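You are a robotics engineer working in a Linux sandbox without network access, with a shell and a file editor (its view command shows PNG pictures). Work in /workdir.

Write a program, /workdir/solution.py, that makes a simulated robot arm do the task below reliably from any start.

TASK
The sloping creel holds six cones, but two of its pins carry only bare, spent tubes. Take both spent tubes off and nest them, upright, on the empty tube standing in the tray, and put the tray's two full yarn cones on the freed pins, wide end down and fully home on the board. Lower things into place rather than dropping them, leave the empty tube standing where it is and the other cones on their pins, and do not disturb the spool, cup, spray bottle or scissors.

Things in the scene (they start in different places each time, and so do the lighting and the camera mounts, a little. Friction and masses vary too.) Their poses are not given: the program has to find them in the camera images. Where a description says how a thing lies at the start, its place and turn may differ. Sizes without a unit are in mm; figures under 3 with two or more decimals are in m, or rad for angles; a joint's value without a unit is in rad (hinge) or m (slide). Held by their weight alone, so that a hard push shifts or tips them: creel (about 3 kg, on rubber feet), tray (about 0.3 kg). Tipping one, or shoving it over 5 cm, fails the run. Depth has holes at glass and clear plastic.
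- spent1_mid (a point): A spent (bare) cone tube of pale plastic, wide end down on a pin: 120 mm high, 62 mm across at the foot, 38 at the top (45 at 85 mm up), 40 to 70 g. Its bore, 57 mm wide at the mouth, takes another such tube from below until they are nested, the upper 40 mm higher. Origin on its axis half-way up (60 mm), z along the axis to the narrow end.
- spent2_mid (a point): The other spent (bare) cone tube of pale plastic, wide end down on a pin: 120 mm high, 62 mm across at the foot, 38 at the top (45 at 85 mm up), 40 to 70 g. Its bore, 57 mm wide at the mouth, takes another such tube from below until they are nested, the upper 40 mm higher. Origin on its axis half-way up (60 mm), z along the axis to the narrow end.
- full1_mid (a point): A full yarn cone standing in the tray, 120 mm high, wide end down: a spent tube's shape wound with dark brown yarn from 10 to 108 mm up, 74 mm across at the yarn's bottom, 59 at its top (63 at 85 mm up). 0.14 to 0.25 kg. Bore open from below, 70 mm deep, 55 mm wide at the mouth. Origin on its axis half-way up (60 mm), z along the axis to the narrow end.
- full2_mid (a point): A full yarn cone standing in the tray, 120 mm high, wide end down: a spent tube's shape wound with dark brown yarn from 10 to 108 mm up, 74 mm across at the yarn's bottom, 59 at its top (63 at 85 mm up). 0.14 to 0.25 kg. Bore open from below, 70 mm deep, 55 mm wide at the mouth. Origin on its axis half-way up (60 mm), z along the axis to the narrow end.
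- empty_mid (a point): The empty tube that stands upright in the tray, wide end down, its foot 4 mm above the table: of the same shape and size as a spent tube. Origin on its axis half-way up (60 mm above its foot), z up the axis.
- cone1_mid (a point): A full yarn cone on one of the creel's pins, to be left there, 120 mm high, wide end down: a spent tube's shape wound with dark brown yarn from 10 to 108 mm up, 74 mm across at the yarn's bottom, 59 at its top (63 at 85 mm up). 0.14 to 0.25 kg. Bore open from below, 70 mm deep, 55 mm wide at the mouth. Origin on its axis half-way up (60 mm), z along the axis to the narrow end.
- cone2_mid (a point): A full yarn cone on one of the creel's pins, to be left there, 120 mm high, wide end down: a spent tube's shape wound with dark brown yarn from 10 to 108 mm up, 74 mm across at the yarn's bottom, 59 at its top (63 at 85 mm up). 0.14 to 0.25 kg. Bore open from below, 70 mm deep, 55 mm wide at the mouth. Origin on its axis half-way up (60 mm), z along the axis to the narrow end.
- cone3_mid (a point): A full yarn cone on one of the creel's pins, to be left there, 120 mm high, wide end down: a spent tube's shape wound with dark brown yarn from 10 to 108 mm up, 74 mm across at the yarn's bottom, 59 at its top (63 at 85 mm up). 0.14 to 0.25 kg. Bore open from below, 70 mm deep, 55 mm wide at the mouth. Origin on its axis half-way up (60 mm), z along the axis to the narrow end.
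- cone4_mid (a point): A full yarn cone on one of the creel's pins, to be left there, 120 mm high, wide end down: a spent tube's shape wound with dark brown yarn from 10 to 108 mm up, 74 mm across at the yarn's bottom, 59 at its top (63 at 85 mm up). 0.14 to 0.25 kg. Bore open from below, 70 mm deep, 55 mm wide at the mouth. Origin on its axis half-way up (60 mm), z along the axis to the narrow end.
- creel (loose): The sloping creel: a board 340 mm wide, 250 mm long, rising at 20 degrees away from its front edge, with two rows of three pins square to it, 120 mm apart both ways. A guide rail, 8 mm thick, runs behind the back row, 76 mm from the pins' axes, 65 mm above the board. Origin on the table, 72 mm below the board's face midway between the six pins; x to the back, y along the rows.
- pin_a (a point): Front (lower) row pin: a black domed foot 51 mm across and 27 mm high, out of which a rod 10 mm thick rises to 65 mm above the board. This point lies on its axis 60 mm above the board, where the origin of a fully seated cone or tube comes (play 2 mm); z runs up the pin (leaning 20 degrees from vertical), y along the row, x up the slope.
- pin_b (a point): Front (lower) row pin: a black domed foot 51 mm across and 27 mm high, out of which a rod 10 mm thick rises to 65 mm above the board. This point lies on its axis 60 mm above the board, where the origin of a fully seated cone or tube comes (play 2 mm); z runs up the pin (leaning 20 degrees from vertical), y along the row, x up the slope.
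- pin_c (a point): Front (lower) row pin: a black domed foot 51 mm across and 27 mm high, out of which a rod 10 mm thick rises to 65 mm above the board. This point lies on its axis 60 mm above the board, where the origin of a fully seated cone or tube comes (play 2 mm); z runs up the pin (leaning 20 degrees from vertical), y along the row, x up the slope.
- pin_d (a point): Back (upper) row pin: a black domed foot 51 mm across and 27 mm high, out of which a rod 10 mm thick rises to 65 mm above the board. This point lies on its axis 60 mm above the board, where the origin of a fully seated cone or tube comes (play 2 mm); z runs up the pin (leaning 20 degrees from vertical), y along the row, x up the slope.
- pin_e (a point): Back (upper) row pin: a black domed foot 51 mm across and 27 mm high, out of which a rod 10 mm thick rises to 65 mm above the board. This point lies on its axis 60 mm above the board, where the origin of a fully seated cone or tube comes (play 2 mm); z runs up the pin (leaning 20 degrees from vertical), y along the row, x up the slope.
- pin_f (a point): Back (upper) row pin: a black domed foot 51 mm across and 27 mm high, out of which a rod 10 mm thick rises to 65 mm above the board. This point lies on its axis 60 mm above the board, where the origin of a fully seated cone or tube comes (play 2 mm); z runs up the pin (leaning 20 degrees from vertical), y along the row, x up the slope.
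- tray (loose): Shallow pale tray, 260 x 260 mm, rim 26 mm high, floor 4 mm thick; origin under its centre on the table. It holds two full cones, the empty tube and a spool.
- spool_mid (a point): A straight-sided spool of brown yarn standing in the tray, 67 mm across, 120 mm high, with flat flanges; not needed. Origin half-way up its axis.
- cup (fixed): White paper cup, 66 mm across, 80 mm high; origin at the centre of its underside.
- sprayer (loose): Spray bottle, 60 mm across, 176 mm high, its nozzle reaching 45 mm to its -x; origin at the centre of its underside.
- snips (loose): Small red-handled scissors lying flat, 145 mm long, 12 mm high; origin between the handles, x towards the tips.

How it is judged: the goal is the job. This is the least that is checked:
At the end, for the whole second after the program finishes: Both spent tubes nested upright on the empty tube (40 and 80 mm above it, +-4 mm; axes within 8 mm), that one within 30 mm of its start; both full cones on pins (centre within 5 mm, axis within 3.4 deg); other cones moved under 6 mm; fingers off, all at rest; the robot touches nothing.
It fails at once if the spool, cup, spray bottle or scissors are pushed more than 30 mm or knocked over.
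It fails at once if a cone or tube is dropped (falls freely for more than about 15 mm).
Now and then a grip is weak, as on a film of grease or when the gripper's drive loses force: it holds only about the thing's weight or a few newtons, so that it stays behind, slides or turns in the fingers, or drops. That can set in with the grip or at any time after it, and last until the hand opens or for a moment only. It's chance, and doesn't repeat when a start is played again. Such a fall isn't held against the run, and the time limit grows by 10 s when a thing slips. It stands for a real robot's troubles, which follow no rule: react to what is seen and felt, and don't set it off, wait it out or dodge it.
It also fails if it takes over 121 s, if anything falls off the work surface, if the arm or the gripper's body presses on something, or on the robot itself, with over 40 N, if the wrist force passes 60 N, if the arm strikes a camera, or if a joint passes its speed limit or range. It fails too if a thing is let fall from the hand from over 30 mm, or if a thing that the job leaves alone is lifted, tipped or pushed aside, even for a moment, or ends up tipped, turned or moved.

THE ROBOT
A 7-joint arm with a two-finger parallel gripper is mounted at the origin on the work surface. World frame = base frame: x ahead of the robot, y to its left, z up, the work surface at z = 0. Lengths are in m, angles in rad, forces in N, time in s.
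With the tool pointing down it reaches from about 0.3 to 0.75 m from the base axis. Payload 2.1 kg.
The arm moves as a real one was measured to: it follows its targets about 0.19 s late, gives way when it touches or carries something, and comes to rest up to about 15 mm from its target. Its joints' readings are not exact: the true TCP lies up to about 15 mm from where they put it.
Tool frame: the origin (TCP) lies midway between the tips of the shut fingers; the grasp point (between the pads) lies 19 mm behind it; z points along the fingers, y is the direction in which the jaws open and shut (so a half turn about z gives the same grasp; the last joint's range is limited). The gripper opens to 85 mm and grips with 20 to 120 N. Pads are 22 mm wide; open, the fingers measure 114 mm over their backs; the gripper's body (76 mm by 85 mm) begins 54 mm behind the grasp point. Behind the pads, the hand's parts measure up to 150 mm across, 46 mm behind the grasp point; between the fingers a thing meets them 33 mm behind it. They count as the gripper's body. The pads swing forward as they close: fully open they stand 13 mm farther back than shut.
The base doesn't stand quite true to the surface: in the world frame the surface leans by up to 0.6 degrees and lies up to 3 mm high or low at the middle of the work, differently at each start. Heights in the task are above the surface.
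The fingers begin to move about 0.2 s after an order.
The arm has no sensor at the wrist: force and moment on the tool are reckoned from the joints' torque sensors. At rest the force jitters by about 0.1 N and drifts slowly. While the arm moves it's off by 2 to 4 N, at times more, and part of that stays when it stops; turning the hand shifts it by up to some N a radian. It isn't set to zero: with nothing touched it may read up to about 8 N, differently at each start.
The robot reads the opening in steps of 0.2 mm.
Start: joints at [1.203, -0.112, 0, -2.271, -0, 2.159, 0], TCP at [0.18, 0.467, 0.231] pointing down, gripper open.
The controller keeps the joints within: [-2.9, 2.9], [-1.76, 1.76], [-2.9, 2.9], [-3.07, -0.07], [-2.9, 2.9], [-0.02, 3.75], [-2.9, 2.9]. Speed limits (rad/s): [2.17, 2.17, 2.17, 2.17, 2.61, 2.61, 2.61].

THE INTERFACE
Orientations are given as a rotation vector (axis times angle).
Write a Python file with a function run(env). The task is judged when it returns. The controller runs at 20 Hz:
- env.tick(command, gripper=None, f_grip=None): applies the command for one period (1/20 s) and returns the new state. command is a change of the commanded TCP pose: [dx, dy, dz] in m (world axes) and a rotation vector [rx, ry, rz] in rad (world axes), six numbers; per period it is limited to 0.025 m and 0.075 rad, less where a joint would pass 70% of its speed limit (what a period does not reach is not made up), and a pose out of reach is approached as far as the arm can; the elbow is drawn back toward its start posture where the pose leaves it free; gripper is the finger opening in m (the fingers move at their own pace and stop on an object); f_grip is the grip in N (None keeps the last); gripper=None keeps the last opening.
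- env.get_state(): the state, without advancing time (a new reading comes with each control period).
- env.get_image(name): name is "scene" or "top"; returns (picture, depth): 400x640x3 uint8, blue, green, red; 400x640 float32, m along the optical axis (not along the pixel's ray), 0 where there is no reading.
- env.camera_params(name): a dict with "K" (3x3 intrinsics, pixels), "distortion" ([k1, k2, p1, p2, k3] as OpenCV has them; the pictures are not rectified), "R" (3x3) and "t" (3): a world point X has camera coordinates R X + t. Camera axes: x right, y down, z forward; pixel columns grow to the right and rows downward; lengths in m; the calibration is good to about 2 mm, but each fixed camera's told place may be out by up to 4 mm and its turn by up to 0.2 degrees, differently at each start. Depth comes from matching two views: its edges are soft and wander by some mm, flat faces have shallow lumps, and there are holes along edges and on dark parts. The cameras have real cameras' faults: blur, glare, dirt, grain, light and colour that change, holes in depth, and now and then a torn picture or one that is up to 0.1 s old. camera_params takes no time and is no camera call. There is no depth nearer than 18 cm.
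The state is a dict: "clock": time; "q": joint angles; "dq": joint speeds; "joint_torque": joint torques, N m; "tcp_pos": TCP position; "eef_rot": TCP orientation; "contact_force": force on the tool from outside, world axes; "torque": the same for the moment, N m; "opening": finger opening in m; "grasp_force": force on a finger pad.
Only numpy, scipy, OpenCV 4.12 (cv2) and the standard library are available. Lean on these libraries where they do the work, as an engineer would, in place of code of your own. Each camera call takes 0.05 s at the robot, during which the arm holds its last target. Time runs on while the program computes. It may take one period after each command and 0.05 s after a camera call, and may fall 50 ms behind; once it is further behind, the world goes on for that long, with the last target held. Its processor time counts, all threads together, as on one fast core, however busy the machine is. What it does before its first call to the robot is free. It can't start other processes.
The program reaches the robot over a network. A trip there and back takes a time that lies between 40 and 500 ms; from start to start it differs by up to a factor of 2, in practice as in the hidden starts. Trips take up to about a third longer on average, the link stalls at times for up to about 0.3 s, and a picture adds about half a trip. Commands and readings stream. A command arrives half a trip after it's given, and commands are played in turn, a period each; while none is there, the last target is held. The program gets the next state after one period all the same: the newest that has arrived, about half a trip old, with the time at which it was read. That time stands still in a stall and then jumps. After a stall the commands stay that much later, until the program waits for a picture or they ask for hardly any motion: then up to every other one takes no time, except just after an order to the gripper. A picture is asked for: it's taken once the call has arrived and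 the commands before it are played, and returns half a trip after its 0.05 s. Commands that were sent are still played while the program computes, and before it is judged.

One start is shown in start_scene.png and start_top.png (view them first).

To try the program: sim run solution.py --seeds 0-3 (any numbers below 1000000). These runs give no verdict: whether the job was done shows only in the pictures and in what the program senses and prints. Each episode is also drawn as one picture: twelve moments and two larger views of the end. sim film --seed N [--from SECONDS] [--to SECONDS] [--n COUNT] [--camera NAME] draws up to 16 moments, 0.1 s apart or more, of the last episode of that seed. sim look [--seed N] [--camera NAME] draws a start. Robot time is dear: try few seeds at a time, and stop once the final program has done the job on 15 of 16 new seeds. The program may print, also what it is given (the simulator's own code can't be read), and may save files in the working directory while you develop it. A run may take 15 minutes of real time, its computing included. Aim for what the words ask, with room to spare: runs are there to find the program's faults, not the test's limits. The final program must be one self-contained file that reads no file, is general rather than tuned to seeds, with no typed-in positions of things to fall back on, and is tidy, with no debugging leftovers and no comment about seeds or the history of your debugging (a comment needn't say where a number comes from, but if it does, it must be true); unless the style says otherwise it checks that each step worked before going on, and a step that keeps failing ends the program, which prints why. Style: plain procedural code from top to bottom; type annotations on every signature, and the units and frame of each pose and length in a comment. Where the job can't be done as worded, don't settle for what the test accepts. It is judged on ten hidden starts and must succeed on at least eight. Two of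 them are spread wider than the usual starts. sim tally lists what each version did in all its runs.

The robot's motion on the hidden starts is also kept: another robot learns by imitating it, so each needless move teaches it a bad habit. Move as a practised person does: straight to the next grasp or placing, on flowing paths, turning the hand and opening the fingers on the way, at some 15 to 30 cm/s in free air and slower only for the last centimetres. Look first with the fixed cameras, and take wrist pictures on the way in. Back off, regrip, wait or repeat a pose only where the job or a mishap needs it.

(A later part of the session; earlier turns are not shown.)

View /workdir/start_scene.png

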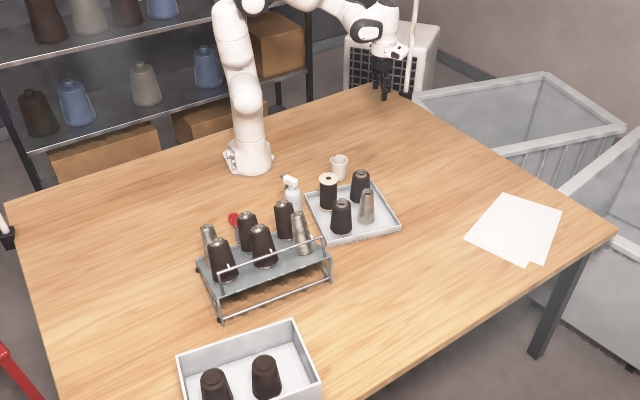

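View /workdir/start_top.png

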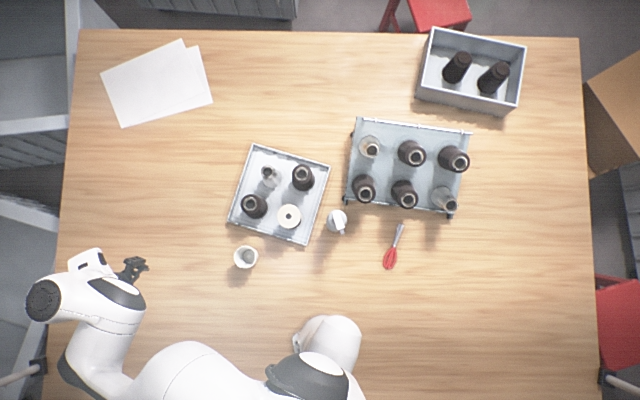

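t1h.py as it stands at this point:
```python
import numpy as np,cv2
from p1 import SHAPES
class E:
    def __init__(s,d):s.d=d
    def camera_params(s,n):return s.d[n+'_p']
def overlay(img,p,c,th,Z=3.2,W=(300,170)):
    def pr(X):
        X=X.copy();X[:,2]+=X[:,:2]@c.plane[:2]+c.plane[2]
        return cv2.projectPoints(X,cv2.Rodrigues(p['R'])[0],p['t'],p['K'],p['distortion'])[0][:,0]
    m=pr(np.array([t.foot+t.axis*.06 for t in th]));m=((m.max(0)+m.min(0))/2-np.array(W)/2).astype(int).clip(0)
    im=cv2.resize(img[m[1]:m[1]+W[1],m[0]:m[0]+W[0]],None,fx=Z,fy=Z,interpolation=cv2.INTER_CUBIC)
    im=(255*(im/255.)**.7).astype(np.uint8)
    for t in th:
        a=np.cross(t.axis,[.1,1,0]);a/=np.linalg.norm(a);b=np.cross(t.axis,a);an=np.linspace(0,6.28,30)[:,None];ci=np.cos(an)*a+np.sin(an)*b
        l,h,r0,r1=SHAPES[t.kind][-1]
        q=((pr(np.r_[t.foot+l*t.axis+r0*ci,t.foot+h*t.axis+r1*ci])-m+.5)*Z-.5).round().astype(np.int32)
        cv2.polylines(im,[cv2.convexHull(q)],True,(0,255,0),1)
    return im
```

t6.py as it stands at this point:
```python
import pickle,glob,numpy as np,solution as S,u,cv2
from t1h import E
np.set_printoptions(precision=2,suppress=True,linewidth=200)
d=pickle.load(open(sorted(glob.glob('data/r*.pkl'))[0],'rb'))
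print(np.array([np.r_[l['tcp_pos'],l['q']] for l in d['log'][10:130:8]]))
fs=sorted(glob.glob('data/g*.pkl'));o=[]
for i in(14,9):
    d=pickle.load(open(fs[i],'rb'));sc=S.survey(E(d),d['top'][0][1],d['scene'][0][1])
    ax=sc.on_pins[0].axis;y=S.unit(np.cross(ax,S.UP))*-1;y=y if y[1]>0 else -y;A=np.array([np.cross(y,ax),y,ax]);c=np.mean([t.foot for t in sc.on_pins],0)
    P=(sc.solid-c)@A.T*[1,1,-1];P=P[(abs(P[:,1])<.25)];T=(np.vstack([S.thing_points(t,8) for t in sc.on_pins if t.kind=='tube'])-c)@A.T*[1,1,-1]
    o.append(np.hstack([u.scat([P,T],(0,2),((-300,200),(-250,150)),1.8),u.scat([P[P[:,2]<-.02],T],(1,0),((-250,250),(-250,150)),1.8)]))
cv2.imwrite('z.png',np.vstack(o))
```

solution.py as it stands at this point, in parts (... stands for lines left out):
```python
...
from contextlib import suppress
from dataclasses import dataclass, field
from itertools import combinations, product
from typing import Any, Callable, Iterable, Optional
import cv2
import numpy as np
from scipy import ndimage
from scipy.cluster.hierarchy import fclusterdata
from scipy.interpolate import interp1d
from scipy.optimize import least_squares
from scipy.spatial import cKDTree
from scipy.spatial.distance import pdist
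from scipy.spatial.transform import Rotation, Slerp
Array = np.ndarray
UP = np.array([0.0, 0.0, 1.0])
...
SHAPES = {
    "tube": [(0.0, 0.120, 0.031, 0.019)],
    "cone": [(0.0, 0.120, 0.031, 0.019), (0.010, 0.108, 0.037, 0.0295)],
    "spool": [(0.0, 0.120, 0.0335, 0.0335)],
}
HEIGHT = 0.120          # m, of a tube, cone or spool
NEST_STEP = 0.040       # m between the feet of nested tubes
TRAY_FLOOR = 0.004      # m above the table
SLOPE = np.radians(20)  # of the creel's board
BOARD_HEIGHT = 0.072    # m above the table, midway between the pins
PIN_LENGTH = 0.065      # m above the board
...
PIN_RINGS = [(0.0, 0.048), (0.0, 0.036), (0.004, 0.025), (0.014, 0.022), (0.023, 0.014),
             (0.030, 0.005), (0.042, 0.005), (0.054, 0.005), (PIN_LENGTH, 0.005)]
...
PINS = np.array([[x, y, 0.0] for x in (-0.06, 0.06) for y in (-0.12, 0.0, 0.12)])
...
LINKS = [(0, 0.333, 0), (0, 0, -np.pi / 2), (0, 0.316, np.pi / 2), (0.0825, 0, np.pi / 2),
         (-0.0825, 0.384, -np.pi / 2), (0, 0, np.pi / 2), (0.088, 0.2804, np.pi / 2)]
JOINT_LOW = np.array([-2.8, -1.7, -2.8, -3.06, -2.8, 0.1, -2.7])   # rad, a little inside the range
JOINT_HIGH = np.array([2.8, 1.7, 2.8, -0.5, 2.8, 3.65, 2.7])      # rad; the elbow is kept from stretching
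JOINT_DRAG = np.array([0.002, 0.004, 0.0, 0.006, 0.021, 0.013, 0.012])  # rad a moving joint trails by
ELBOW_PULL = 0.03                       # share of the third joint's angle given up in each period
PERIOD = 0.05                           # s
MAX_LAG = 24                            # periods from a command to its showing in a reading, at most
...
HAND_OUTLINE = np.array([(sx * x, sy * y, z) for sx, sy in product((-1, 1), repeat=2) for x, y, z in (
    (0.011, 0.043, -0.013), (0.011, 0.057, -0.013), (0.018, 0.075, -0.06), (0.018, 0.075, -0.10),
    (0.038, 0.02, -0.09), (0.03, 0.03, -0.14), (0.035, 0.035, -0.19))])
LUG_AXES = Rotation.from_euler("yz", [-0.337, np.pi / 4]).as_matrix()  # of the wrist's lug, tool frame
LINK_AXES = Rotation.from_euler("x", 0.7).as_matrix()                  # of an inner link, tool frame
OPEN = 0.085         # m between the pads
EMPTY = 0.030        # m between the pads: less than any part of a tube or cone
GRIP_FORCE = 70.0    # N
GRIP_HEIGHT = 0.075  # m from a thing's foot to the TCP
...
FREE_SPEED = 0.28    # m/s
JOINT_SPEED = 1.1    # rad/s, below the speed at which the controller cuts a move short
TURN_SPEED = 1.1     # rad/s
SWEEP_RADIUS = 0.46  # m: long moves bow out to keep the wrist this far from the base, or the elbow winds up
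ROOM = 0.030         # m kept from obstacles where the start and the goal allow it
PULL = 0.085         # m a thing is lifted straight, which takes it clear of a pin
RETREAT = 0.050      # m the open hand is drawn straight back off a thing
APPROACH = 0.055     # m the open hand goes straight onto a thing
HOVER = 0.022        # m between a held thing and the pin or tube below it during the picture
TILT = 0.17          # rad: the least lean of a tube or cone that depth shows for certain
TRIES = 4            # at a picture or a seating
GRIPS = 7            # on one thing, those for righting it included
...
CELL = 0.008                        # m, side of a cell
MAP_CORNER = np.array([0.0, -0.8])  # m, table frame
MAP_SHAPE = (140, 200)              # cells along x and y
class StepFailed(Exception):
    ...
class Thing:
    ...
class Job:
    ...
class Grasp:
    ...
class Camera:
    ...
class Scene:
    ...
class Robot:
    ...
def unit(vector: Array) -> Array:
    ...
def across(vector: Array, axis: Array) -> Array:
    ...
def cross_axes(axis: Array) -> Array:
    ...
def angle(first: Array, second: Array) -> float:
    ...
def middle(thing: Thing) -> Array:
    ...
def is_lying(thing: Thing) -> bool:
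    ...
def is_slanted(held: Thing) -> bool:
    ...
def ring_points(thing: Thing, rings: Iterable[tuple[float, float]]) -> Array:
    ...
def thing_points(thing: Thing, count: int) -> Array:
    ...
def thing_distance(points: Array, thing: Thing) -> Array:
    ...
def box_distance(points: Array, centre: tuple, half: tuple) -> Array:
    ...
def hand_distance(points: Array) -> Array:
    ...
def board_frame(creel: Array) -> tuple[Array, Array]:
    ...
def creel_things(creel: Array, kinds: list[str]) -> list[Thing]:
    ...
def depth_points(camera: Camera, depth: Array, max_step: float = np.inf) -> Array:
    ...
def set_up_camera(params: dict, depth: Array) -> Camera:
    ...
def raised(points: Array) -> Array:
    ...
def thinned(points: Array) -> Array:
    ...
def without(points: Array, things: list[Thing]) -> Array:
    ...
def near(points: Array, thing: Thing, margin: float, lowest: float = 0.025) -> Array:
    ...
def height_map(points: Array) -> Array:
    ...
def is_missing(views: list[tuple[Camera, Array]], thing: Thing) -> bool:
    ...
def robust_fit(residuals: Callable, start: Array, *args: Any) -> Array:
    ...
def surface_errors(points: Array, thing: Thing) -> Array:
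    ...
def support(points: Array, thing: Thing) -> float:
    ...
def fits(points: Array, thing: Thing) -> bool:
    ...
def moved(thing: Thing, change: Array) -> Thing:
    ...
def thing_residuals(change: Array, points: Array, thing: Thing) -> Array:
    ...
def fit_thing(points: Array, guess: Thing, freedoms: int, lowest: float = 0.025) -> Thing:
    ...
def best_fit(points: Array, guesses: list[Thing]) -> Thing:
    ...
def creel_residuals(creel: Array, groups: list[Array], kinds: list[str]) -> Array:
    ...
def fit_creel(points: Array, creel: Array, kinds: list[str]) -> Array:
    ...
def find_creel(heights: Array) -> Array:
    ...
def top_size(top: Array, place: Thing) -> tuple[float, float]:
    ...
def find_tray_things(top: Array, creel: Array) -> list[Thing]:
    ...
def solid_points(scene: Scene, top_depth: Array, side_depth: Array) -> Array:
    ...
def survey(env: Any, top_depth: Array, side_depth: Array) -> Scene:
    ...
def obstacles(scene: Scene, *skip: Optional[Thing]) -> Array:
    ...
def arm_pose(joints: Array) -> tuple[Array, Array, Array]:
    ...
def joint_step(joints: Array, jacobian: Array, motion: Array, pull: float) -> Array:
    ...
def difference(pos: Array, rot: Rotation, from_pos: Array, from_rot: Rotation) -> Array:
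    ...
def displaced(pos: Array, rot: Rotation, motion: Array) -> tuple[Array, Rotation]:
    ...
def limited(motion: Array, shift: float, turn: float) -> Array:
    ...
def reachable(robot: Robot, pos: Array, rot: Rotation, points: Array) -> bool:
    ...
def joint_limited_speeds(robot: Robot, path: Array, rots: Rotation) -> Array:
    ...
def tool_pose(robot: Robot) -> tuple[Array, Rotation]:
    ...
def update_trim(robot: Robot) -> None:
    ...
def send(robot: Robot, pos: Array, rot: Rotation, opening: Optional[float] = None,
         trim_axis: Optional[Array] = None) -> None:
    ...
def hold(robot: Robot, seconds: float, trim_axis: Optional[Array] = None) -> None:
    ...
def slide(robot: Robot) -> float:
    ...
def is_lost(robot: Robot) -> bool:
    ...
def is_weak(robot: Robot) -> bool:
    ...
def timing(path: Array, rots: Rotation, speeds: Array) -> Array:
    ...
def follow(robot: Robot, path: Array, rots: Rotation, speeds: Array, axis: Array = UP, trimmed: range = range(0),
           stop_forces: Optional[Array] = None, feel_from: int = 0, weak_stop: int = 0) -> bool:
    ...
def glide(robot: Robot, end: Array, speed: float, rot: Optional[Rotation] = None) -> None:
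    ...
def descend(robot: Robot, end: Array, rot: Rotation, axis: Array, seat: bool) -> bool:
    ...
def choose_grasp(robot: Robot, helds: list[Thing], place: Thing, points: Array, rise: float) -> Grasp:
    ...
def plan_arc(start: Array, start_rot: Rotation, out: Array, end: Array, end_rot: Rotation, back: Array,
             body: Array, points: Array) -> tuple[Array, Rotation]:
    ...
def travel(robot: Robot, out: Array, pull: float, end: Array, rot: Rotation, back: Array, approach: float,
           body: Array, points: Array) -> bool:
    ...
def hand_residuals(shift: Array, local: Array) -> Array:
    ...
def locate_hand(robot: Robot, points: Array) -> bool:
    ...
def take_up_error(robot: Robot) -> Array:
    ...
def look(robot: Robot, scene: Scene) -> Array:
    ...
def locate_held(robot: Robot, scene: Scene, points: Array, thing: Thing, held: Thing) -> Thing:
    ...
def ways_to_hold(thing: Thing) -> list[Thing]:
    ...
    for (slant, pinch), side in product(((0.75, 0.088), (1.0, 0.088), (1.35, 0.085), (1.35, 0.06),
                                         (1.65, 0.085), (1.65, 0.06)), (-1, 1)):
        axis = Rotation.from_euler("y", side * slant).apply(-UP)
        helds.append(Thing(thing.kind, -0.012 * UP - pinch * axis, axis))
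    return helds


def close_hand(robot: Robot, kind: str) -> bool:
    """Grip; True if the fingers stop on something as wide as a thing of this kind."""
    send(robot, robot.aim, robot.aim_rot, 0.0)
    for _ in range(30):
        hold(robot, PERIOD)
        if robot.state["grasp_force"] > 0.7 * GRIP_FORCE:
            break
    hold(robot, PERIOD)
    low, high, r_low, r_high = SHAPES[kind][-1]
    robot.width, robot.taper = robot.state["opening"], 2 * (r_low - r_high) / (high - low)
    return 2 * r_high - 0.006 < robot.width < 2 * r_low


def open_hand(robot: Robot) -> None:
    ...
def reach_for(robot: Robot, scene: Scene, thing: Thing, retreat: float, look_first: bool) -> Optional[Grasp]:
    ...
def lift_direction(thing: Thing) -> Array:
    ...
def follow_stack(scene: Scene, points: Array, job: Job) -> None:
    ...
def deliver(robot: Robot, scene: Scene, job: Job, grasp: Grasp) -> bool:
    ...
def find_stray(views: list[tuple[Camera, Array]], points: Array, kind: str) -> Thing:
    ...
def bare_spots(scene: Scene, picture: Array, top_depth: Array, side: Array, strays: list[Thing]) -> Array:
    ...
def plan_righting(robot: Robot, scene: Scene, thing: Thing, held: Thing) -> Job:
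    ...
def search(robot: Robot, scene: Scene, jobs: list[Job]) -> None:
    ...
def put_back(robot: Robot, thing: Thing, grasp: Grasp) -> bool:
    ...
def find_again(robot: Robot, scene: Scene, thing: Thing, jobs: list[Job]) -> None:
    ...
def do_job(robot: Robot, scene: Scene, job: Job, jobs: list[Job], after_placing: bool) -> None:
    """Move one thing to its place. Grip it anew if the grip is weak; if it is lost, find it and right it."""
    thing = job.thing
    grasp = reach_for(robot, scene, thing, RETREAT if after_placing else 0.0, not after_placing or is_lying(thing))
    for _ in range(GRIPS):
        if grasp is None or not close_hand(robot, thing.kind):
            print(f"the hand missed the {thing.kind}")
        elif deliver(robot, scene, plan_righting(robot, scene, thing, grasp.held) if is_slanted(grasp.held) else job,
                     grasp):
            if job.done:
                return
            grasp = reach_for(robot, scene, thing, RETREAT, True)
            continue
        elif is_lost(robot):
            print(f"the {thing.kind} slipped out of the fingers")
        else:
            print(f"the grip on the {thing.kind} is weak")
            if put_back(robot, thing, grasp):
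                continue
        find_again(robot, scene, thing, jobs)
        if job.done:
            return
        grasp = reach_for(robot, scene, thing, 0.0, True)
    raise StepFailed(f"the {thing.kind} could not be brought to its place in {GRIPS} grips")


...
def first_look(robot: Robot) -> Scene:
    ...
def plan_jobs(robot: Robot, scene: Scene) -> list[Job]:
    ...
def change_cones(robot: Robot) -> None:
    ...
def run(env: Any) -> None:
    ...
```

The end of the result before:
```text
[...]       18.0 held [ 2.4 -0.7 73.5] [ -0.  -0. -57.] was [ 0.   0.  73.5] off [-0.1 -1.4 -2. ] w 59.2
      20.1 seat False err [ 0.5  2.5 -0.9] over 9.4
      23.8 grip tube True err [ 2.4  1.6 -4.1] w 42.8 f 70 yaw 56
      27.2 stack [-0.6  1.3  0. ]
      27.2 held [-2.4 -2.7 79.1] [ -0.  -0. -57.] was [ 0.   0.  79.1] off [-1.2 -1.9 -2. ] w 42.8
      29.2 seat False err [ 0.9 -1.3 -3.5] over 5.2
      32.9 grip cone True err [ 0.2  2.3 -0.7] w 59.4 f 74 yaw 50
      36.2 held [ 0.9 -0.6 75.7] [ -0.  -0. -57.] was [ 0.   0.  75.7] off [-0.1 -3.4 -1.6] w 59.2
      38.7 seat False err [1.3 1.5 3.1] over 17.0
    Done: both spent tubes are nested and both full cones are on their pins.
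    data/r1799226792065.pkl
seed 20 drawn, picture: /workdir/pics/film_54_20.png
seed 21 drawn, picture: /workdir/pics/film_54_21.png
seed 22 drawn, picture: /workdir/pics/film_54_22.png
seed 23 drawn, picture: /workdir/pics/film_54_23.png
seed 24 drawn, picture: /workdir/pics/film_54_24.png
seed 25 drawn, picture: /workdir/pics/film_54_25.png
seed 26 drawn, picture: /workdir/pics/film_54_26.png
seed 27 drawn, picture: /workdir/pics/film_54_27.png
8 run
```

```bash
cd /workdir; cat > t13.py <<'E'
import pickle,cv2,numpy as np,solution as S,sys
from t1h import *
from scipy.spatial.transform import Rotation as Ro
np.set_printoptions(precision=1,suppress=True,linewidth=220)
rows=[]
for f in sys.argv[1:]:
    d=pickle.load(open('data/r%s.pkl'%f,'rb'));sh=d['shots'];sc=S.survey(E(d),sh[0]['depth'],sh[1]['depth']);p=d['scene_p'];c=sc.side;row=[]
    def pr(X):
        X=X-c.shift;X[:,2]+=X[:,:2]@c.plane[:2]+c.plane[2];return cv2.projectPoints(X,cv2.Rodrigues(p['R'])[0],p['t'],p['K'],p['distortion'])[0][:,0]
    for k in range(2,7):
        s=sh[k];off=d['log'][s['i']]['off'];pos=s['s']['tcp_pos']+off;R=Ro.from_rotvec(s['s']['eef_rot']);w=s['s']['opening']/2+.008;z=-.013 if w>.045 else -.004
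        m=(pr((pos+R.apply([0,0,-.06]))[None])[0]-[32,62]).astype(int);Z=6
        im=cv2.resize(s['img'][m[1]:m[1]+124,m[0]:m[0]+64],None,fx=Z,fy=Z,interpolation=cv2.INTER_CUBIC);im=(255*(im/255.)**.6).astype(np.uint8)
        T=lambda X:((pr(pos+R.apply(X))-m+.5)*Z-.5).round().astype(np.int32)
        for sy in(-1,1):cv2.polylines(im,[T([[-.011,sy*w,z-.04],[-.011,sy*w,z],[.011,sy*w,z],[.011,sy*w,z-.04]])],False,(0,255,0))
        a=np.linspace(0,6.28,30)
        for r,zz in((.0375,-.14),(.044,-.18)):cv2.polylines(im,[T(np.c_[r*np.cos(a),r*np.sin(a),a*0+zz])],True,(0,255,255))
        row.append(im)
    rows.append(np.hstack(row))
    P=S.depth_points(c,sh[1]['depth']);print([(t.kind,((S.fit_thing(P,t,2).foot-t.foot)[:2]*1e3).round().tolist()) for t in sc.on_pins+sc.in_tray])
cv2.imwrite('z.png',np.vstack(rows))
E
python3 t13.py 1799226666157 1799226793023
```

View /workdir/z.png

```text
[('cone', [2.0, 1.0]), ('cone', [-1.0, -2.0]), ('tube', [1.0, -2.0]), ('cone', [-0.0, -0.0]), ('tube', [1.0, -1.0]), ('cone', [-1.0, 3.0]), ('tube', [1.0, -1.0]), ('cone', [-1.0, -0.0]), ('cone', [-0.0, 0.0]), ('spool', [-1.0, 1.0])]
[('tube', [-0.0, 0.0]), ('cone', [-1.0, 1.0]), ('cone', [2.0, 0.0]), ('cone', [-0.0, 1.0]), ('tube', [1.0, 1.0]), ('cone', [-0.0, -1.0]), ('cone', [-1.0, -1.0]), ('tube', [-0.0, 0.0]), ('cone', [1.0, -1.0]), ('spool', [-2.0, 1.0])]
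```

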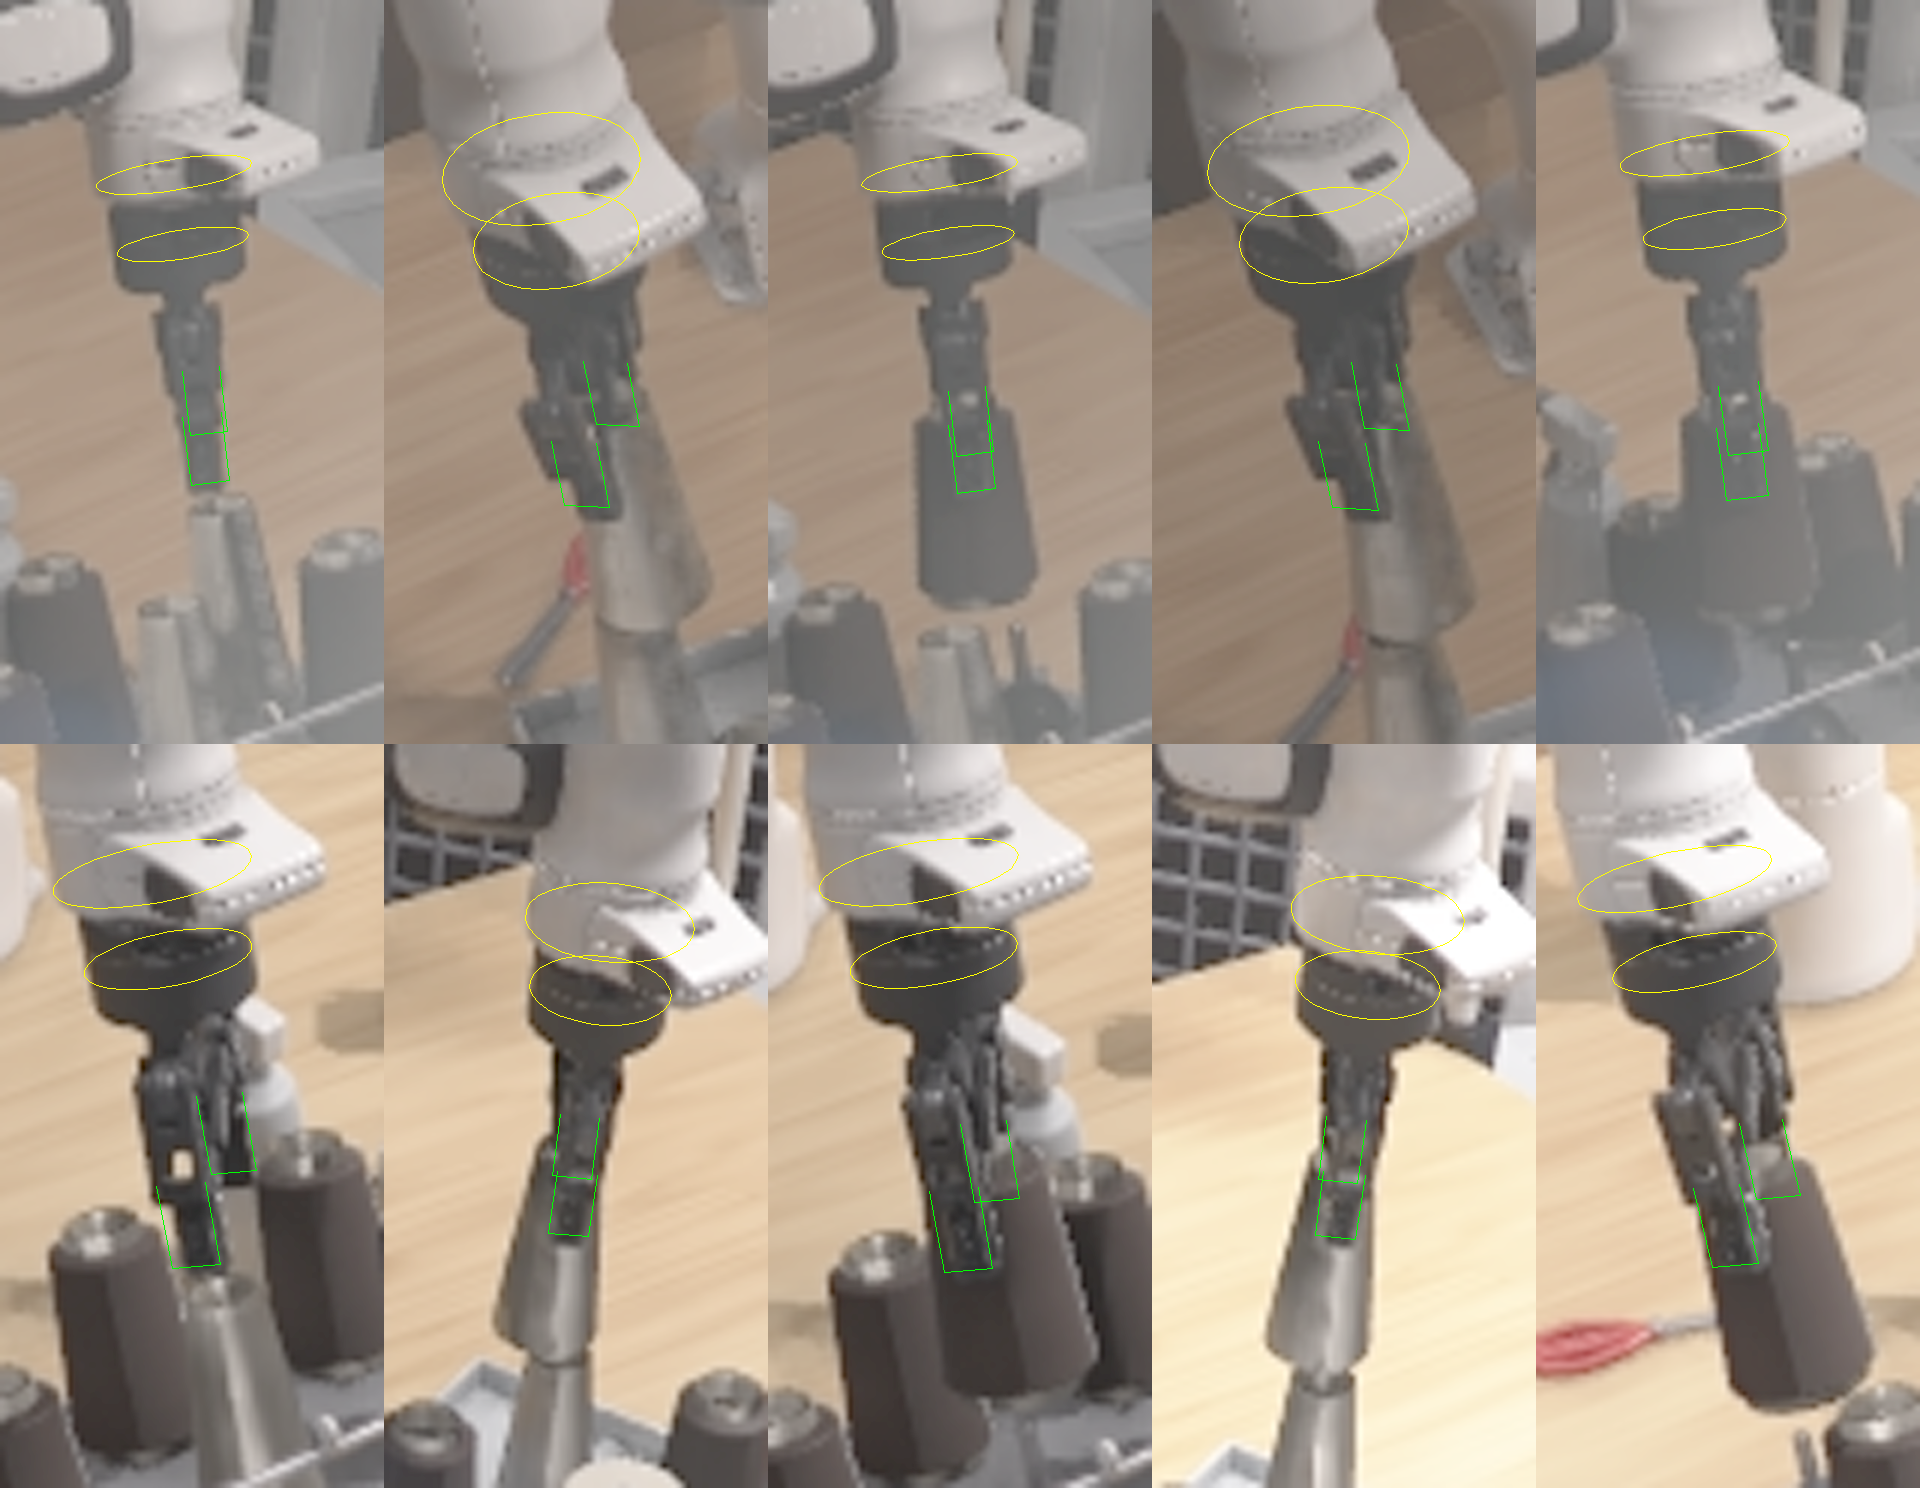

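```bash
cd /workdir; cat > t14.py <<'E'
import pickle,glob,numpy as np,solution as S,sys,os
from t1h import *
from scipy.spatial.transform import Rotation as Ro
np.set_printoptions(precision=1,suppress=True,linewidth=220)
bd=S.box_distance
def seg(half,a,b,hx,ht):
    a,b=np.array(a),np.array(b);d=S.unit(b-a);m=(a+b)/2
    q=half[:,1:]-m;return bd(np.c_[half[:,0],q@d,q@[-d[1],d[0]]],(0,0,0),(hx,np.linalg.norm(b-a)/2,ht))
def hd(P,w):
    x,y,z=P.T;rad=np.c_[np.hypot(x,y),0*z,z];h=np.c_[x,abs(y),z];c=1-w/.085
    dy,dz=-.0425*c,.013*(1-(1-c)**2);t=.8*c;k=(.0306+.034*np.cos(t),-.103+.034*np.sin(t))
    return np.min([bd(rad,(0,0,-.2367),(.0434,1,.0633)),bd(P@S.LUG_AXES,(-.0215,0,-.1971),(.04,.0347,.0148)),bd(rad,(0,0,-.1476),(.0358,1,.0324)),bd(P,(0,0,-.095),(.011,.0324,.033)),
      seg(h,(.02,-.102),k,.01,.005),seg(h,(k[0],k[1]-.005),(.0645+dy,-.052+dz),.0164,.0035),seg(h,(.013,-.094),(.046+dy,-.065+dz),.018,.004),bd(h,(0,.048+dy,-.035+dz),(.01,.005,.022))],0)
def fit(P,st,off,tilt,low,wl):
    R=Ro.from_rotvec(st['eef_rot']);w=min(st['opening'],.085);op=w>.08;l=R.apply(P[abs(P-st['tcp_pos']).max(1)<.3]-st['tcp_pos']-off,inverse=True)
    lo=-.02 if op else low;v=np.zeros(5)
    def tr(v,l):return l-v[:3]*[1,1,op]-np.outer(l[:,2]/-.2,np.r_[v[3:],0])*(tilt>0)
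    for m in(.02,.012):
        q=tr(v,l);l=l[(q[:,2]>-.235)&(q[:,2]<lo)&(hd(q,w)<m)];L=l[::2];W=np.where(L[:,2]>-.115,wl,1)
        v=S.least_squares(lambda v:np.r_[W*(hd(tr(v,L),w)-.0015),np.repeat(v[3:]*max(tilt,.1)/10,100),v[2]*.01],v,loss='cauchy',f_scale=.005,x_scale=.01,ftol=1e-3).x
    return off+R.apply(v[:3]*[1,1,op])
if not os.path.exists('cache.pkl'):
  D=[]
  for f in sorted(glob.glob('data/r*.pkl'))[2:]:
    d=pickle.load(open(f,'rb'));sh=d['shots'];L=d['log']
    if len(sh)!=8 or len(d['ev'])!=4:continue
    sc=S.survey(E(d),sh[0]['depth'],sh[1]['depth']);run=[];th=sc.on_pins+sc.in_tray
    for k in range(2,7):
        s=sh[k];st=s['s'];P=S.depth_points(sc.side,s['depth']);P=P[abs(P-st['tcp_pos']).max(1)<.3];off=L[s['i']]['off'];e=dict(P=P,st=st,off=off)
        if k>2:
            h=S.Thing(**d['ev'][k-3][2]);R=Ro.from_rotvec(st['eef_rot']);pos=st['tcp_pos']+off;l=R.apply(P-pos,inverse=True)
            e['foot']=S.fit_thing(P[l[:,2]>.005],S.Thing(h.kind,pos+R.apply(h.foot),R.apply(h.axis)),2,0.).foot
            i=max(i for i in range(s['i']) if L[i]['ph']=='close_hand' and L[i]['opening']>.08);g=L[i];e['g']=g
            e['src']=min(th,key=lambda t:np.linalg.norm(S.middle(t)-g['tcp_pos'])).foot
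        run.append(e)
    D.append(run)
  pickle.dump(D,open('cache.pkl','wb'))
D=pickle.load(open('cache.pkl','rb'));print(len(D))
for tilt,low,wl in[(0,-.115,1),(0,-.05,1),(0,-.05,2),(0,-.05,3),(3,-.05,1),(1.5,-.05,1),(.5,-.05,1),(1.5,-.05,2)]:
    r=[]
    for run in D:
        O=[fit(e['P'],e['st'],e['off'],tilt,low,wl) for e in run]
        for k in range(1,5):
            e=run[k];m=Ro.from_rotvec(e['st']['eef_rot']).apply(e['foot']-e['st']['tcp_pos']-O[k],inverse=True)
            p=Ro.from_rotvec(e['g']['eef_rot']).apply(e['src']-e['g']['tcp_pos']-O[k-1],inverse=True);r.append([m[0]-p[0],m[1],m[0],p[0]])
    r=np.array(r)*1e3;print(tilt,low,wl,r.mean(0),r.std(0),abs(r).max(0))
E
OMP_NUM_THREADS=1 python3 t14.py
```

```text
15
0 -0.115 1 [ 0.2 -1.3  0.9  0.7] [4.5 1.8 4.6 1.7] [ 9.5  5.  13.5  4.6]
0 -0.05 1 [ 0.2 -1.4  0.8  0.6] [4.4 1.7 4.5 1.8] [ 9.6  4.9 13.5  4.6]
0 -0.05 2 [ 0.2 -1.4  0.7  0.4] [4.3 1.7 4.5 1.9] [ 9.7  4.9 13.6  4.5]
0 -0.05 3 [ 0.2 -1.5  0.6  0.4] [4.3 1.7 4.5 1.9] [ 9.9  4.8 13.6  4.6]
3 -0.05 1 [ 0.3 -1.8  0.4  0.2] [4.  2.2 4.4 2.2] [10.5  6.9 13.3  6.1]
1.5 -0.05 1 [ 0.3 -2.2  0.1 -0.2] [4.5 3.  4.6 2.9] [11.9 10.9 13.   7.9]
0.5 -0.05 1 [ 0.3 -2.4 -0.  -0.3] [5.2 3.6 4.9 3.6] [13.4 13.4 12.9 10.1]
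1.5 -0.05 2 [ 0.3 -2.3 -0.  -0.3] [4.7 2.9 4.7 3.2] [13.2  9.1 13.5  9.9]
```

```bash
cd /workdir && wc -l solution.py && sed -n 1,420p solution.py
```

```bash
cd /workdir && sed -n 420,800p solution.py
```

```bash
cd /workdir && sed -n '800,$p' solution.py; cat tail.py; sim tally
```

```text
1142 solution.py
"""Change the two spent tubes on a sloping creel for the two full yarn cones standing in a tray.

Both fixed cameras survey the scene once. Then, for each pin, its tube is nested on the stack in
the tray and a full cone is brought back. Above each destination one picture shows how the thing
sits in the hand; it is then lowered until it is felt to be home.

Units are m, rad, N and s. Three frames are used:
  table  the world frame as the cameras see it, levelled so that the work surface is z = 0;
  arm    the world frame as the joints' readings have it (table = arm + Robot.offset);
  tool   origin at the TCP, z along the fingers, y along the jaws' travel.
"""
from contextlib import suppress
from dataclasses import dataclass, field
from itertools import combinations, product
from typing import Any, Callable, Iterable, Optional

import cv2
import numpy as np
from scipy import ndimage
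from scipy.cluster.hierarchy import fclusterdata
from scipy.interpolate import interp1d
from scipy.optimize import least_squares
from scipy.spatial import cKDTree
from scipy.spatial.distance import pdist
from scipy.spatial.transform import Rotation, Slerp

Array = np.ndarray
UP = np.array([0.0, 0.0, 1.0])

# The things. Shapes are frusta: (bottom height, top height, bottom radius, top radius), m from the foot.
SHAPES = {
    "tube": [(0.0, 0.120, 0.031, 0.019)],
    "cone": [(0.0, 0.120, 0.031, 0.019), (0.010, 0.108, 0.037, 0.0295)],
    "spool": [(0.0, 0.120, 0.0335, 0.0335)],
}
HEIGHT = 0.120          # m, of a tube, cone or spool
NEST_STEP = 0.040       # m between the feet of nested tubes
TRAY_FLOOR = 0.004      # m above the table
SLOPE = np.radians(20)  # of the creel's board
BOARD_HEIGHT = 0.072    # m above the table, midway between the pins
PIN_LENGTH = 0.065      # m above the board
# Rings (height, radius), m, on what a seated thing hides: the board, the pin's domed foot and its rod.
PIN_RINGS = [(0.0, 0.048), (0.0, 0.036), (0.004, 0.025), (0.014, 0.022), (0.023, 0.014),
             (0.030, 0.005), (0.042, 0.005), (0.054, 0.005), (PIN_LENGTH, 0.005)]
# Feet of the pins, m, board frame: origin midway between them, x up the slope, y along the rows.
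PINS = np.array([[x, y, 0.0] for x in (-0.06, 0.06) for y in (-0.12, 0.0, 0.12)])

# The arm: modified Denavit-Hartenberg rows (a in m, d in m, alpha in rad), the last one out to the TCP.
LINKS = [(0, 0.333, 0), (0, 0, -np.pi / 2), (0, 0.316, np.pi / 2), (0.0825, 0, np.pi / 2),
         (-0.0825, 0.384, -np.pi / 2), (0, 0, np.pi / 2), (0.088, 0.2804, np.pi / 2)]
JOINT_LOW = np.array([-2.8, -1.7, -2.8, -3.06, -2.8, 0.1, -2.7])   # rad, a little inside the range
JOINT_HIGH = np.array([2.8, 1.7, 2.8, -0.5, 2.8, 3.65, 2.7])      # rad; the elbow is kept from stretching
JOINT_DRAG = np.array([0.002, 0.004, 0.0, 0.006, 0.021, 0.013, 0.012])  # rad a moving joint trails by
ELBOW_PULL = 0.03                       # share of the third joint's angle given up in each period
PERIOD = 0.05                           # s
MAX_LAG = 24                            # periods from a command to its showing in a reading, at most

# The hand. Outline points (m, tool frame) stand for it when paths are checked.
HAND_OUTLINE = np.array([(sx * x, sy * y, z) for sx, sy in product((-1, 1), repeat=2) for x, y, z in (
    (0.011, 0.043, -0.013), (0.011, 0.057, -0.013), (0.018, 0.075, -0.06), (0.018, 0.075, -0.10),
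    (0.038, 0.02, -0.09), (0.03, 0.03, -0.14), (0.035, 0.035, -0.19))])
LUG_AXES = Rotation.from_euler("yz", [-0.337, np.pi / 4]).as_matrix()  # of the wrist's lug, tool frame
LINK_AXES = Rotation.from_euler("x", 0.7).as_matrix()                  # of an inner link, tool frame
OPEN = 0.085         # m between the pads
EMPTY = 0.030        # m between the pads: less than any part of a tube or cone
GRIP_FORCE = 70.0    # N
GRIP_HEIGHT = 0.075  # m from a thing's foot to the TCP

# Motion.
FREE_SPEED = 0.28    # m/s
JOINT_SPEED = 1.1    # rad/s, below the speed at which the controller cuts a move short
TURN_SPEED = 1.1     # rad/s
SWEEP_RADIUS = 0.46  # m: long moves bow out to keep the wrist this far from the base, or the elbow winds up
ROOM = 0.030         # m kept from obstacles where the start and the goal allow it
PULL = 0.085         # m a thing is lifted straight, which takes it clear of a pin
RETREAT = 0.050      # m the open hand is drawn straight back off a thing
APPROACH = 0.055     # m the open hand goes straight onto a thing
HOVER = 0.022        # m between a held thing and the pin or tube below it during the picture
TILT = 0.17          # rad: the least lean of a tube or cone that depth shows for certain
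TRIES = 4            # at a picture or a seating
GRIPS = 7            # on one thing, those for righting it included

# Height maps.
CELL = 0.008                        # m, side of a cell
MAP_CORNER = np.array([0.0, -0.8])  # m, table frame
MAP_SHAPE = (140, 200)              # cells along x and y


class StepFailed(Exception):
    """A step cannot be done; the message says why."""


@dataclass(eq=False)
class Thing:
    """A tube, cone or spool, or a place for one. In the table frame; in the tool frame if it is called `held`."""
    kind: str
    foot: Array  # m: centre of the wide end
    axis: Array  # unit vector towards the narrow end


@dataclass
class Job:
    """One thing to be moved."""
    thing: Thing
    place: Thing
    entry: float                   # m above the place at which it begins to go onto a pin or tube
    under: Optional[Thing] = None  # the tube it is nested on
    done: bool = False


@dataclass
class Grasp:
    """A pose of the hand together with the thing in it."""
    pos: Array     # m, table frame: the TCP
    rot: Rotation  # tool frame to table frame
    held: Thing    # m, tool frame


@dataclass
class Camera:
    """A fixed camera, with the corrections that bring its depth into the table frame."""
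    centre: Array  # m, world frame
    rays: Array    # for each pixel, world frame, scaled to unit depth
    scale: float   # factor on the depth
    plane: Array   # the table as it is seen: z = plane . (x, y, 1), m, world frame
    shift: Array   # m, added last


@dataclass
class Scene:
    """What is known of the work area."""
    top: Camera
    side: Camera
    on_pins: list[Thing]  # as at the start; the poses of these and the next are kept up to date
    in_tray: list[Thing]
    pins: Array           # m, table frame: points on the pins
    solid: Array          # m, table frame: points on the pins and on everything else
    spots: Array          # m, table frame: bare spots on the table, noted when something has fallen


@dataclass
class Robot:
    """The link to the robot and the state of its steering."""
    env: Any
    state: dict
    home: tuple[Array, Rotation]  # the start pose (m, arm frame), which leaves both cameras a free view
    aim: Array                    # m, table frame: where the TCP is wanted
    aim_rot: Rotation             # tool frame to table frame, as wanted
    command: Array                # m, arm frame: where the TCP has been sent
    command_rot: Rotation         # tool frame to arm frame, as sent
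    offset: Array = field(default_factory=np.zeros(3).copy)  # m, table frame minus arm frame near the hand
    trim: Array = field(default_factory=np.zeros(6).copy)    # m and rad, arm frame: the arm's standing error
    drag: Array = field(default_factory=np.zeros(7).copy)    # share of JOINT_DRAG that each joint trails by
    lag_cost: Array = field(default_factory=np.zeros(MAX_LAG).copy)  # m^2: misfit of each possible lag
    history: list = field(default_factory=list)  # (pos in m, rot, trim axis) of late periods, arm frame
    stray: float = 0.0   # m the TCP was last read beside a straight approach
    width: float = 0.0   # m between the pads when the held thing was last located; 0 with an open hand
    taper: float = 0.0   # m of width lost for each m that the held thing slides


# ---------------------------------------------------------------- geometry

def unit(vector: Array) -> Array:
    return vector / np.linalg.norm(vector)


def across(vector: Array, axis: Array) -> Array:
    """The part of a vector that is square to a unit axis."""
    return vector - (vector @ axis) * axis


def cross_axes(axis: Array) -> Array:
    """Two unit vectors (rows) square to a unit axis and to each other."""
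    first = unit(across(np.eye(3)[np.abs(axis).argmin()], axis))
    return np.array([first, np.cross(axis, first)])


def angle(first: Array, second: Array) -> float:
    """The angle (rad) between two unit vectors."""
    return float(np.arccos(np.clip(first @ second, -1, 1)))


def middle(thing: Thing) -> Array:
    """The point (m, the thing's frame) half-way up a thing's axis."""
    return thing.foot + thing.axis * HEIGHT / 2


def is_lying(thing: Thing) -> bool:
    return angle(thing.axis, UP) > 0.7


def is_slanted(held: Thing) -> bool:
    """Whether a held thing (tool frame) is out of line with the fingers."""
    return angle(held.axis, -UP) > TILT / 2


def ring_points(thing: Thing, rings: Iterable[tuple[float, float]]) -> Array:
    """Points (m, the thing's frame) on rings about a thing's axis, each with a height and a radius (m)."""
    angles = np.linspace(0, 2 * np.pi, 12, endpoint=False)
    circle = np.c_[np.cos(angles), np.sin(angles)] @ cross_axes(thing.axis)
    return np.vstack([thing.foot + height * thing.axis + radius * circle for height, radius in rings])


def thing_points(thing: Thing, count: int) -> Array:
    """Points (m, the thing's frame) on a thing: a number of rings up its side, and one on its top."""
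    low, high, r_low, r_high = SHAPES[thing.kind][-1]
    heights = np.linspace(0, HEIGHT, count)
    return ring_points(thing, [*zip(heights, np.interp(heights, (low, high), (r_low, r_high))), (HEIGHT, 0.012)])


def thing_distance(points: Array, thing: Thing) -> Array:
    """Signed distance (m) of points (m, the thing's frame) from a thing's surface."""
    height = (points - thing.foot) @ thing.axis
    radius = np.linalg.norm(points - thing.foot - np.outer(height, thing.axis), axis=1)
    parts = []
    for low, high, r_low, r_high in SHAPES[thing.kind]:
        side = radius - np.interp(height, (low, high), (r_low, r_high))
        end = np.maximum(low - height, height - high)
        parts.append(np.hypot(side.clip(0), end.clip(0)) + np.maximum(side, end).clip(max=0))
    return np.min(parts, axis=0)


def box_distance(points: Array, centre: tuple, half: tuple) -> Array:
    """Signed distance (m) of points from a box with this centre and these half sides (m, the box's axes)."""
    excess = np.abs(points - centre) - half
    return np.linalg.norm(excess.clip(0), axis=1) + excess.max(axis=1).clip(max=0)


def hand_distance(points: Array) -> Array:
    """Signed distance (m) of points (m, tool frame) from the wrist and the open gripper, as depth shows them."""
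    x, y, z = points.T
    radial = np.c_[np.hypot(x, y), np.zeros(len(z)), z]
    half = np.c_[x, np.abs(y), z]
    return np.min([
        box_distance(radial, (0, 0, -0.2367), (0.0434, 1, 0.0633)),                      # wrist
        box_distance(points @ LUG_AXES, (-0.0215, 0, -0.1971), (0.04, 0.0347, 0.0148)),  # its lug
        box_distance(radial, (0, 0, -0.1476), (0.0358, 1, 0.0324)),                      # gripper's body
        box_distance(points, (0, 0, -0.095), (0.011, 0.0324, 0.033)),                    # palm
        box_distance(half, (0, 0.04, -0.101), (0.01, 0.02, 0.005)),                      # knuckles
        box_distance(half, (0, 0.0645, -0.079), (0.0164, 0.0035, 0.03)),                 # outer links
        box_distance(half @ LINK_AXES, (0, -0.0285, -0.0798), (0.018, 0.022, 0.004)),    # inner links
        box_distance(half, (0, 0.048, -0.035), (0.01, 0.005, 0.022)),                    # fingertips
    ], axis=0)


def board_frame(creel: Array) -> tuple[Array, Array]:
    """The board's origin (m) and axes, table frame, for a creel pose: x and y in m, yaw in tens of rad."""
    return np.r_[creel[:2], BOARD_HEIGHT], Rotation.from_euler("yz", [-SLOPE, 10 * creel[2]]).as_matrix()


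def creel_things(creel: Array, kinds: list[str]) -> list[Thing]:
    """Things of these kinds, seated on the pins of a creel with this pose (see board_frame)."""
    origin, axes = board_frame(creel)
    return [Thing(kind, origin + axes @ pin, axes[:, 2]) for kind, pin in zip(kinds, PINS)]


# ---------------------------------------------------------------- depth pictures

def depth_points(camera: Camera, depth: Array, max_step: float = np.inf) -> Array:
    """Points (m, table frame) of a depth picture over the work area, but for those on edges over max_step (m)."""
    kernel = np.ones((3, 3), np.uint8)
    step = cv2.dilate(depth, kernel) - cv2.erode(np.where(depth > 0, depth, np.float32(9)), kernel)
    valid = (depth > 0) & (step < max_step)
    points = camera.centre + camera.rays[valid] * (camera.scale * depth[valid, None])
    points[:, 2] -= points[:, :2] @ camera.plane[:2] + camera.plane[2]
    points += camera.shift
    x, y, z = points.T
    return points[(x > 0.0) & (x < 1.1) & (np.abs(y) < 0.79) & (z > -0.04) & (np.hypot(x, y) > 0.2)]


def set_up_camera(params: dict, depth: Array) -> Camera:
    """Take a camera's depth scale and the table's lean from the bare table in a depth picture."""
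    pixels = np.indices(depth.shape, np.float32)[::-1].reshape(2, -1).T
    flat = cv2.undistortPoints(pixels[:, None].copy(), params["K"], params["distortion"])[:, 0]
    rays = np.c_[flat, np.ones(len(flat))] @ params["R"]
    camera = Camera(-params["R"].T @ params["t"], rays.reshape(*depth.shape, 3), 1.0, np.zeros(3), np.zeros(3))
    points = depth_points(camera, depth)[::7]
    points = points[(points[:, 0] < 0.85) & (np.abs(points[:, 1]) < 0.55) & (points[:, 2] < 0.04)]
    if len(points) < 500:
        raise StepFailed("a camera does not show the table")
    camera.scale = camera.centre[2] / (camera.centre[2] - np.median(points[:, 2]))
    points = camera.centre + (points - camera.centre) * camera.scale
    design = np.c_[points[:, :2], np.ones(len(points))]
    for tolerance in (0.015, 0.008):
        on_table = np.abs(design @ camera.plane - points[:, 2]) < tolerance
        camera.plane = np.linalg.lstsq(design[on_table], points[on_table, 2], rcond=None)[0]
    return camera


def raised(points: Array) -> Array:
    """The points (m, table frame) that lie above the table and no higher than a loaded creel."""
    return points[(points[:, 2] > 0.014) & (points[:, 2] < 0.225)]


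def thinned(points: Array) -> Array:
    """One point (m, table frame) to each cube of side CELL, lone points left out."""
    points = points[np.unique(np.round(points / CELL) @ (1.0, 1e3, 1e6), return_index=True)[1]]
    return points[cKDTree(points).query(points, 7)[0][:, -1] < 2 * CELL]


def without(points: Array, things: list[Thing]) -> Array:
    """The points (m, table frame) that belong to none of these things."""
    for thing in things:
        points = points[thing_distance(points, thing) > 0.015]
    return points


def near(points: Array, thing: Thing, margin: float, lowest: float = 0.025) -> Array:
    """The points (m, table frame) within a margin (m) of a thing, from `lowest` (m) above its foot upwards."""
    points = points[np.abs(points - middle(thing)).max(axis=1) < 0.08 + margin]
    return points[(thing_distance(points, thing) < margin) & ((points - thing.foot) @ thing.axis > lowest)]


def height_map(points: Array) -> Array:
    """Greatest height (m) of the points (m, table frame) in each cell, small holes closed."""
    cells = ((points[:, :2] - MAP_CORNER) / CELL).astype(int).clip(0, np.array(MAP_SHAPE) - 1)
    heights = np.zeros(MAP_SHAPE, np.float32)
    np.maximum.at(heights, tuple(cells.T), points[:, 2].astype(np.float32))
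    return ndimage.grey_closing(heights, size=2)


def is_missing(views: list[tuple[Camera, Array]], thing: Thing) -> bool:
    """Whether cameras, each with its points (m, table frame), see right through where a thing should be."""
    hits = misses = 0
    for camera, points in views:
        rays = points - camera.centre - camera.shift
        ranges = np.linalg.norm(rays, axis=1)
        for height in (0.035, 0.06, 0.085, 0.1):
            target = thing.foot + height * thing.axis - camera.centre - camera.shift
            distance = np.linalg.norm(target)
            beyond = ranges[rays @ target > ranges * distance * np.cos(0.011 / distance)] - distance
            hits += np.sum((beyond < 0.005) & (beyond > -0.07))
            misses += np.sum(beyond > 0.015)
    return misses > 15 + 0.3 * hits


# ---------------------------------------------------------------- fitting shapes

def robust_fit(residuals: Callable, start: Array, *args: Any) -> Array:
    """Minimise residuals (m) over parameters of the size of lengths (m), discounting stray points."""
    return least_squares(residuals, start, args=args, loss="cauchy", f_scale=0.005, x_scale=0.01,
                         ftol=1e-3, max_nfev=15).x


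def surface_errors(points: Array, thing: Thing) -> Array:
    """How far (m) depth points (m, table frame) are from a thing. Depth rounds it off and dips into its top."""
    distance = thing_distance(points, thing) + 0.001
    return np.where((points - thing.foot) @ thing.axis > 0.095, distance.clip(0), distance)


def support(points: Array, thing: Thing) -> float:
    """A soft count of the points (m, table frame) that lie on a thing's surface."""
    return float(np.exp(-(thing_distance(near(points, thing, 0.015, -0.015), thing) / 0.005) ** 2).sum())


def fits(points: Array, thing: Thing) -> bool:
    """Whether the points (m, table frame) about a thing are many and lie on its surface."""
    points = near(points, thing, 0.015)
    return support(points, thing) > max(60, 0.45 * len(points))


def moved(thing: Thing, change: Array) -> Thing:
    """A thing shifted across its axis (change[:2]), leant (change[2:4]) and slid along it (change[4]), in m."""
    change = np.pad(change, (0, 5 - len(change)))
    sideways = cross_axes(thing.axis)
    axis = unit(thing.axis + change[2:4] @ sideways / (HEIGHT / 2))
    centre = middle(thing) + change[:2] @ sideways + change[4] * thing.axis
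    return Thing(thing.kind, centre - axis * HEIGHT / 2, axis)


def thing_residuals(change: Array, points: Array, thing: Thing) -> Array:
    return np.r_[surface_errors(points, moved(thing, change)), 0.1 * change]


def fit_thing(points: Array, guess: Thing, freedoms: int, lowest: float = 0.025) -> Thing:
    """Fit a thing to points (m, table frame) from `lowest` (m) up it, with the first 2 or all 5 of `moved`."""
    for margin in (0.020, 0.012):
        group = near(points, guess, margin, lowest)
        guess = moved(guess, robust_fit(thing_residuals, np.zeros(freedoms), group, guess))
    return guess


def best_fit(points: Array, guesses: list[Thing]) -> Thing:
    """The best of the free fits to points (m, table frame) that start from several guesses."""
    fits = [fit_thing(points, guess, 5, -0.02) for guess in guesses]
    return fits[int(np.argmax([support(points, fit) for fit in fits]))]


def creel_residuals(creel: Array, groups: list[Array], kinds: list[str]) -> Array:
    return np.concatenate([surface_errors(*pair) for pair in zip(groups, creel_things(creel, kinds))])


def fit_creel(points: Array, creel: Array, kinds: list[str]) -> Array:
    """Refine a creel pose (see board_frame) on the points (m, table frame) of what its pins carry."""
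    for margin in (0.022, 0.012):
        groups = [near(points, thing, margin) for thing in creel_things(creel, kinds)]
        if sum(map(len, groups)) < 300:
            raise StepFailed("no creel is to be seen")
        creel = robust_fit(creel_residuals, creel, groups, kinds)
    return creel


# ---------------------------------------------------------------- the survey

def find_creel(heights: Array) -> Array:
    """A rough creel pose (see board_frame), from matching the loaded board to a height map at every yaw."""
    reach = 28  # cells from the template's centre to its edge
    x, y = (np.indices((2 * reach + 1,) * 2) - reach) * CELL
    model = BOARD_HEIGHT + x * np.tan(SLOPE)
    for thing in creel_things(np.zeros(3), ["cone"] * 6):
        top = thing.foot + 0.105 * thing.axis
        model[np.hypot(x - top[0], y - top[1]) < 0.03] = top[2]
    layers = np.dstack([model, (np.abs(x) < 0.115) & (np.abs(y) < 0.17)]).astype(np.float32)
    costs, poses = [], []
    for degrees in range(-180, 180, 6):
        turned = cv2.warpAffine(layers, cv2.getRotationMatrix2D((reach, reach), degrees, 1), x.shape)
        mask = (turned[..., 1] > 0.99).astype(np.float32)
        cost = cv2.matchTemplate(heights, turned[..., 0].copy(), cv2.TM_SQDIFF, mask=mask) / mask.sum()
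        cell = np.array(np.unravel_index(cost.argmin(), cost.shape))
        costs.append(cost.min())
```

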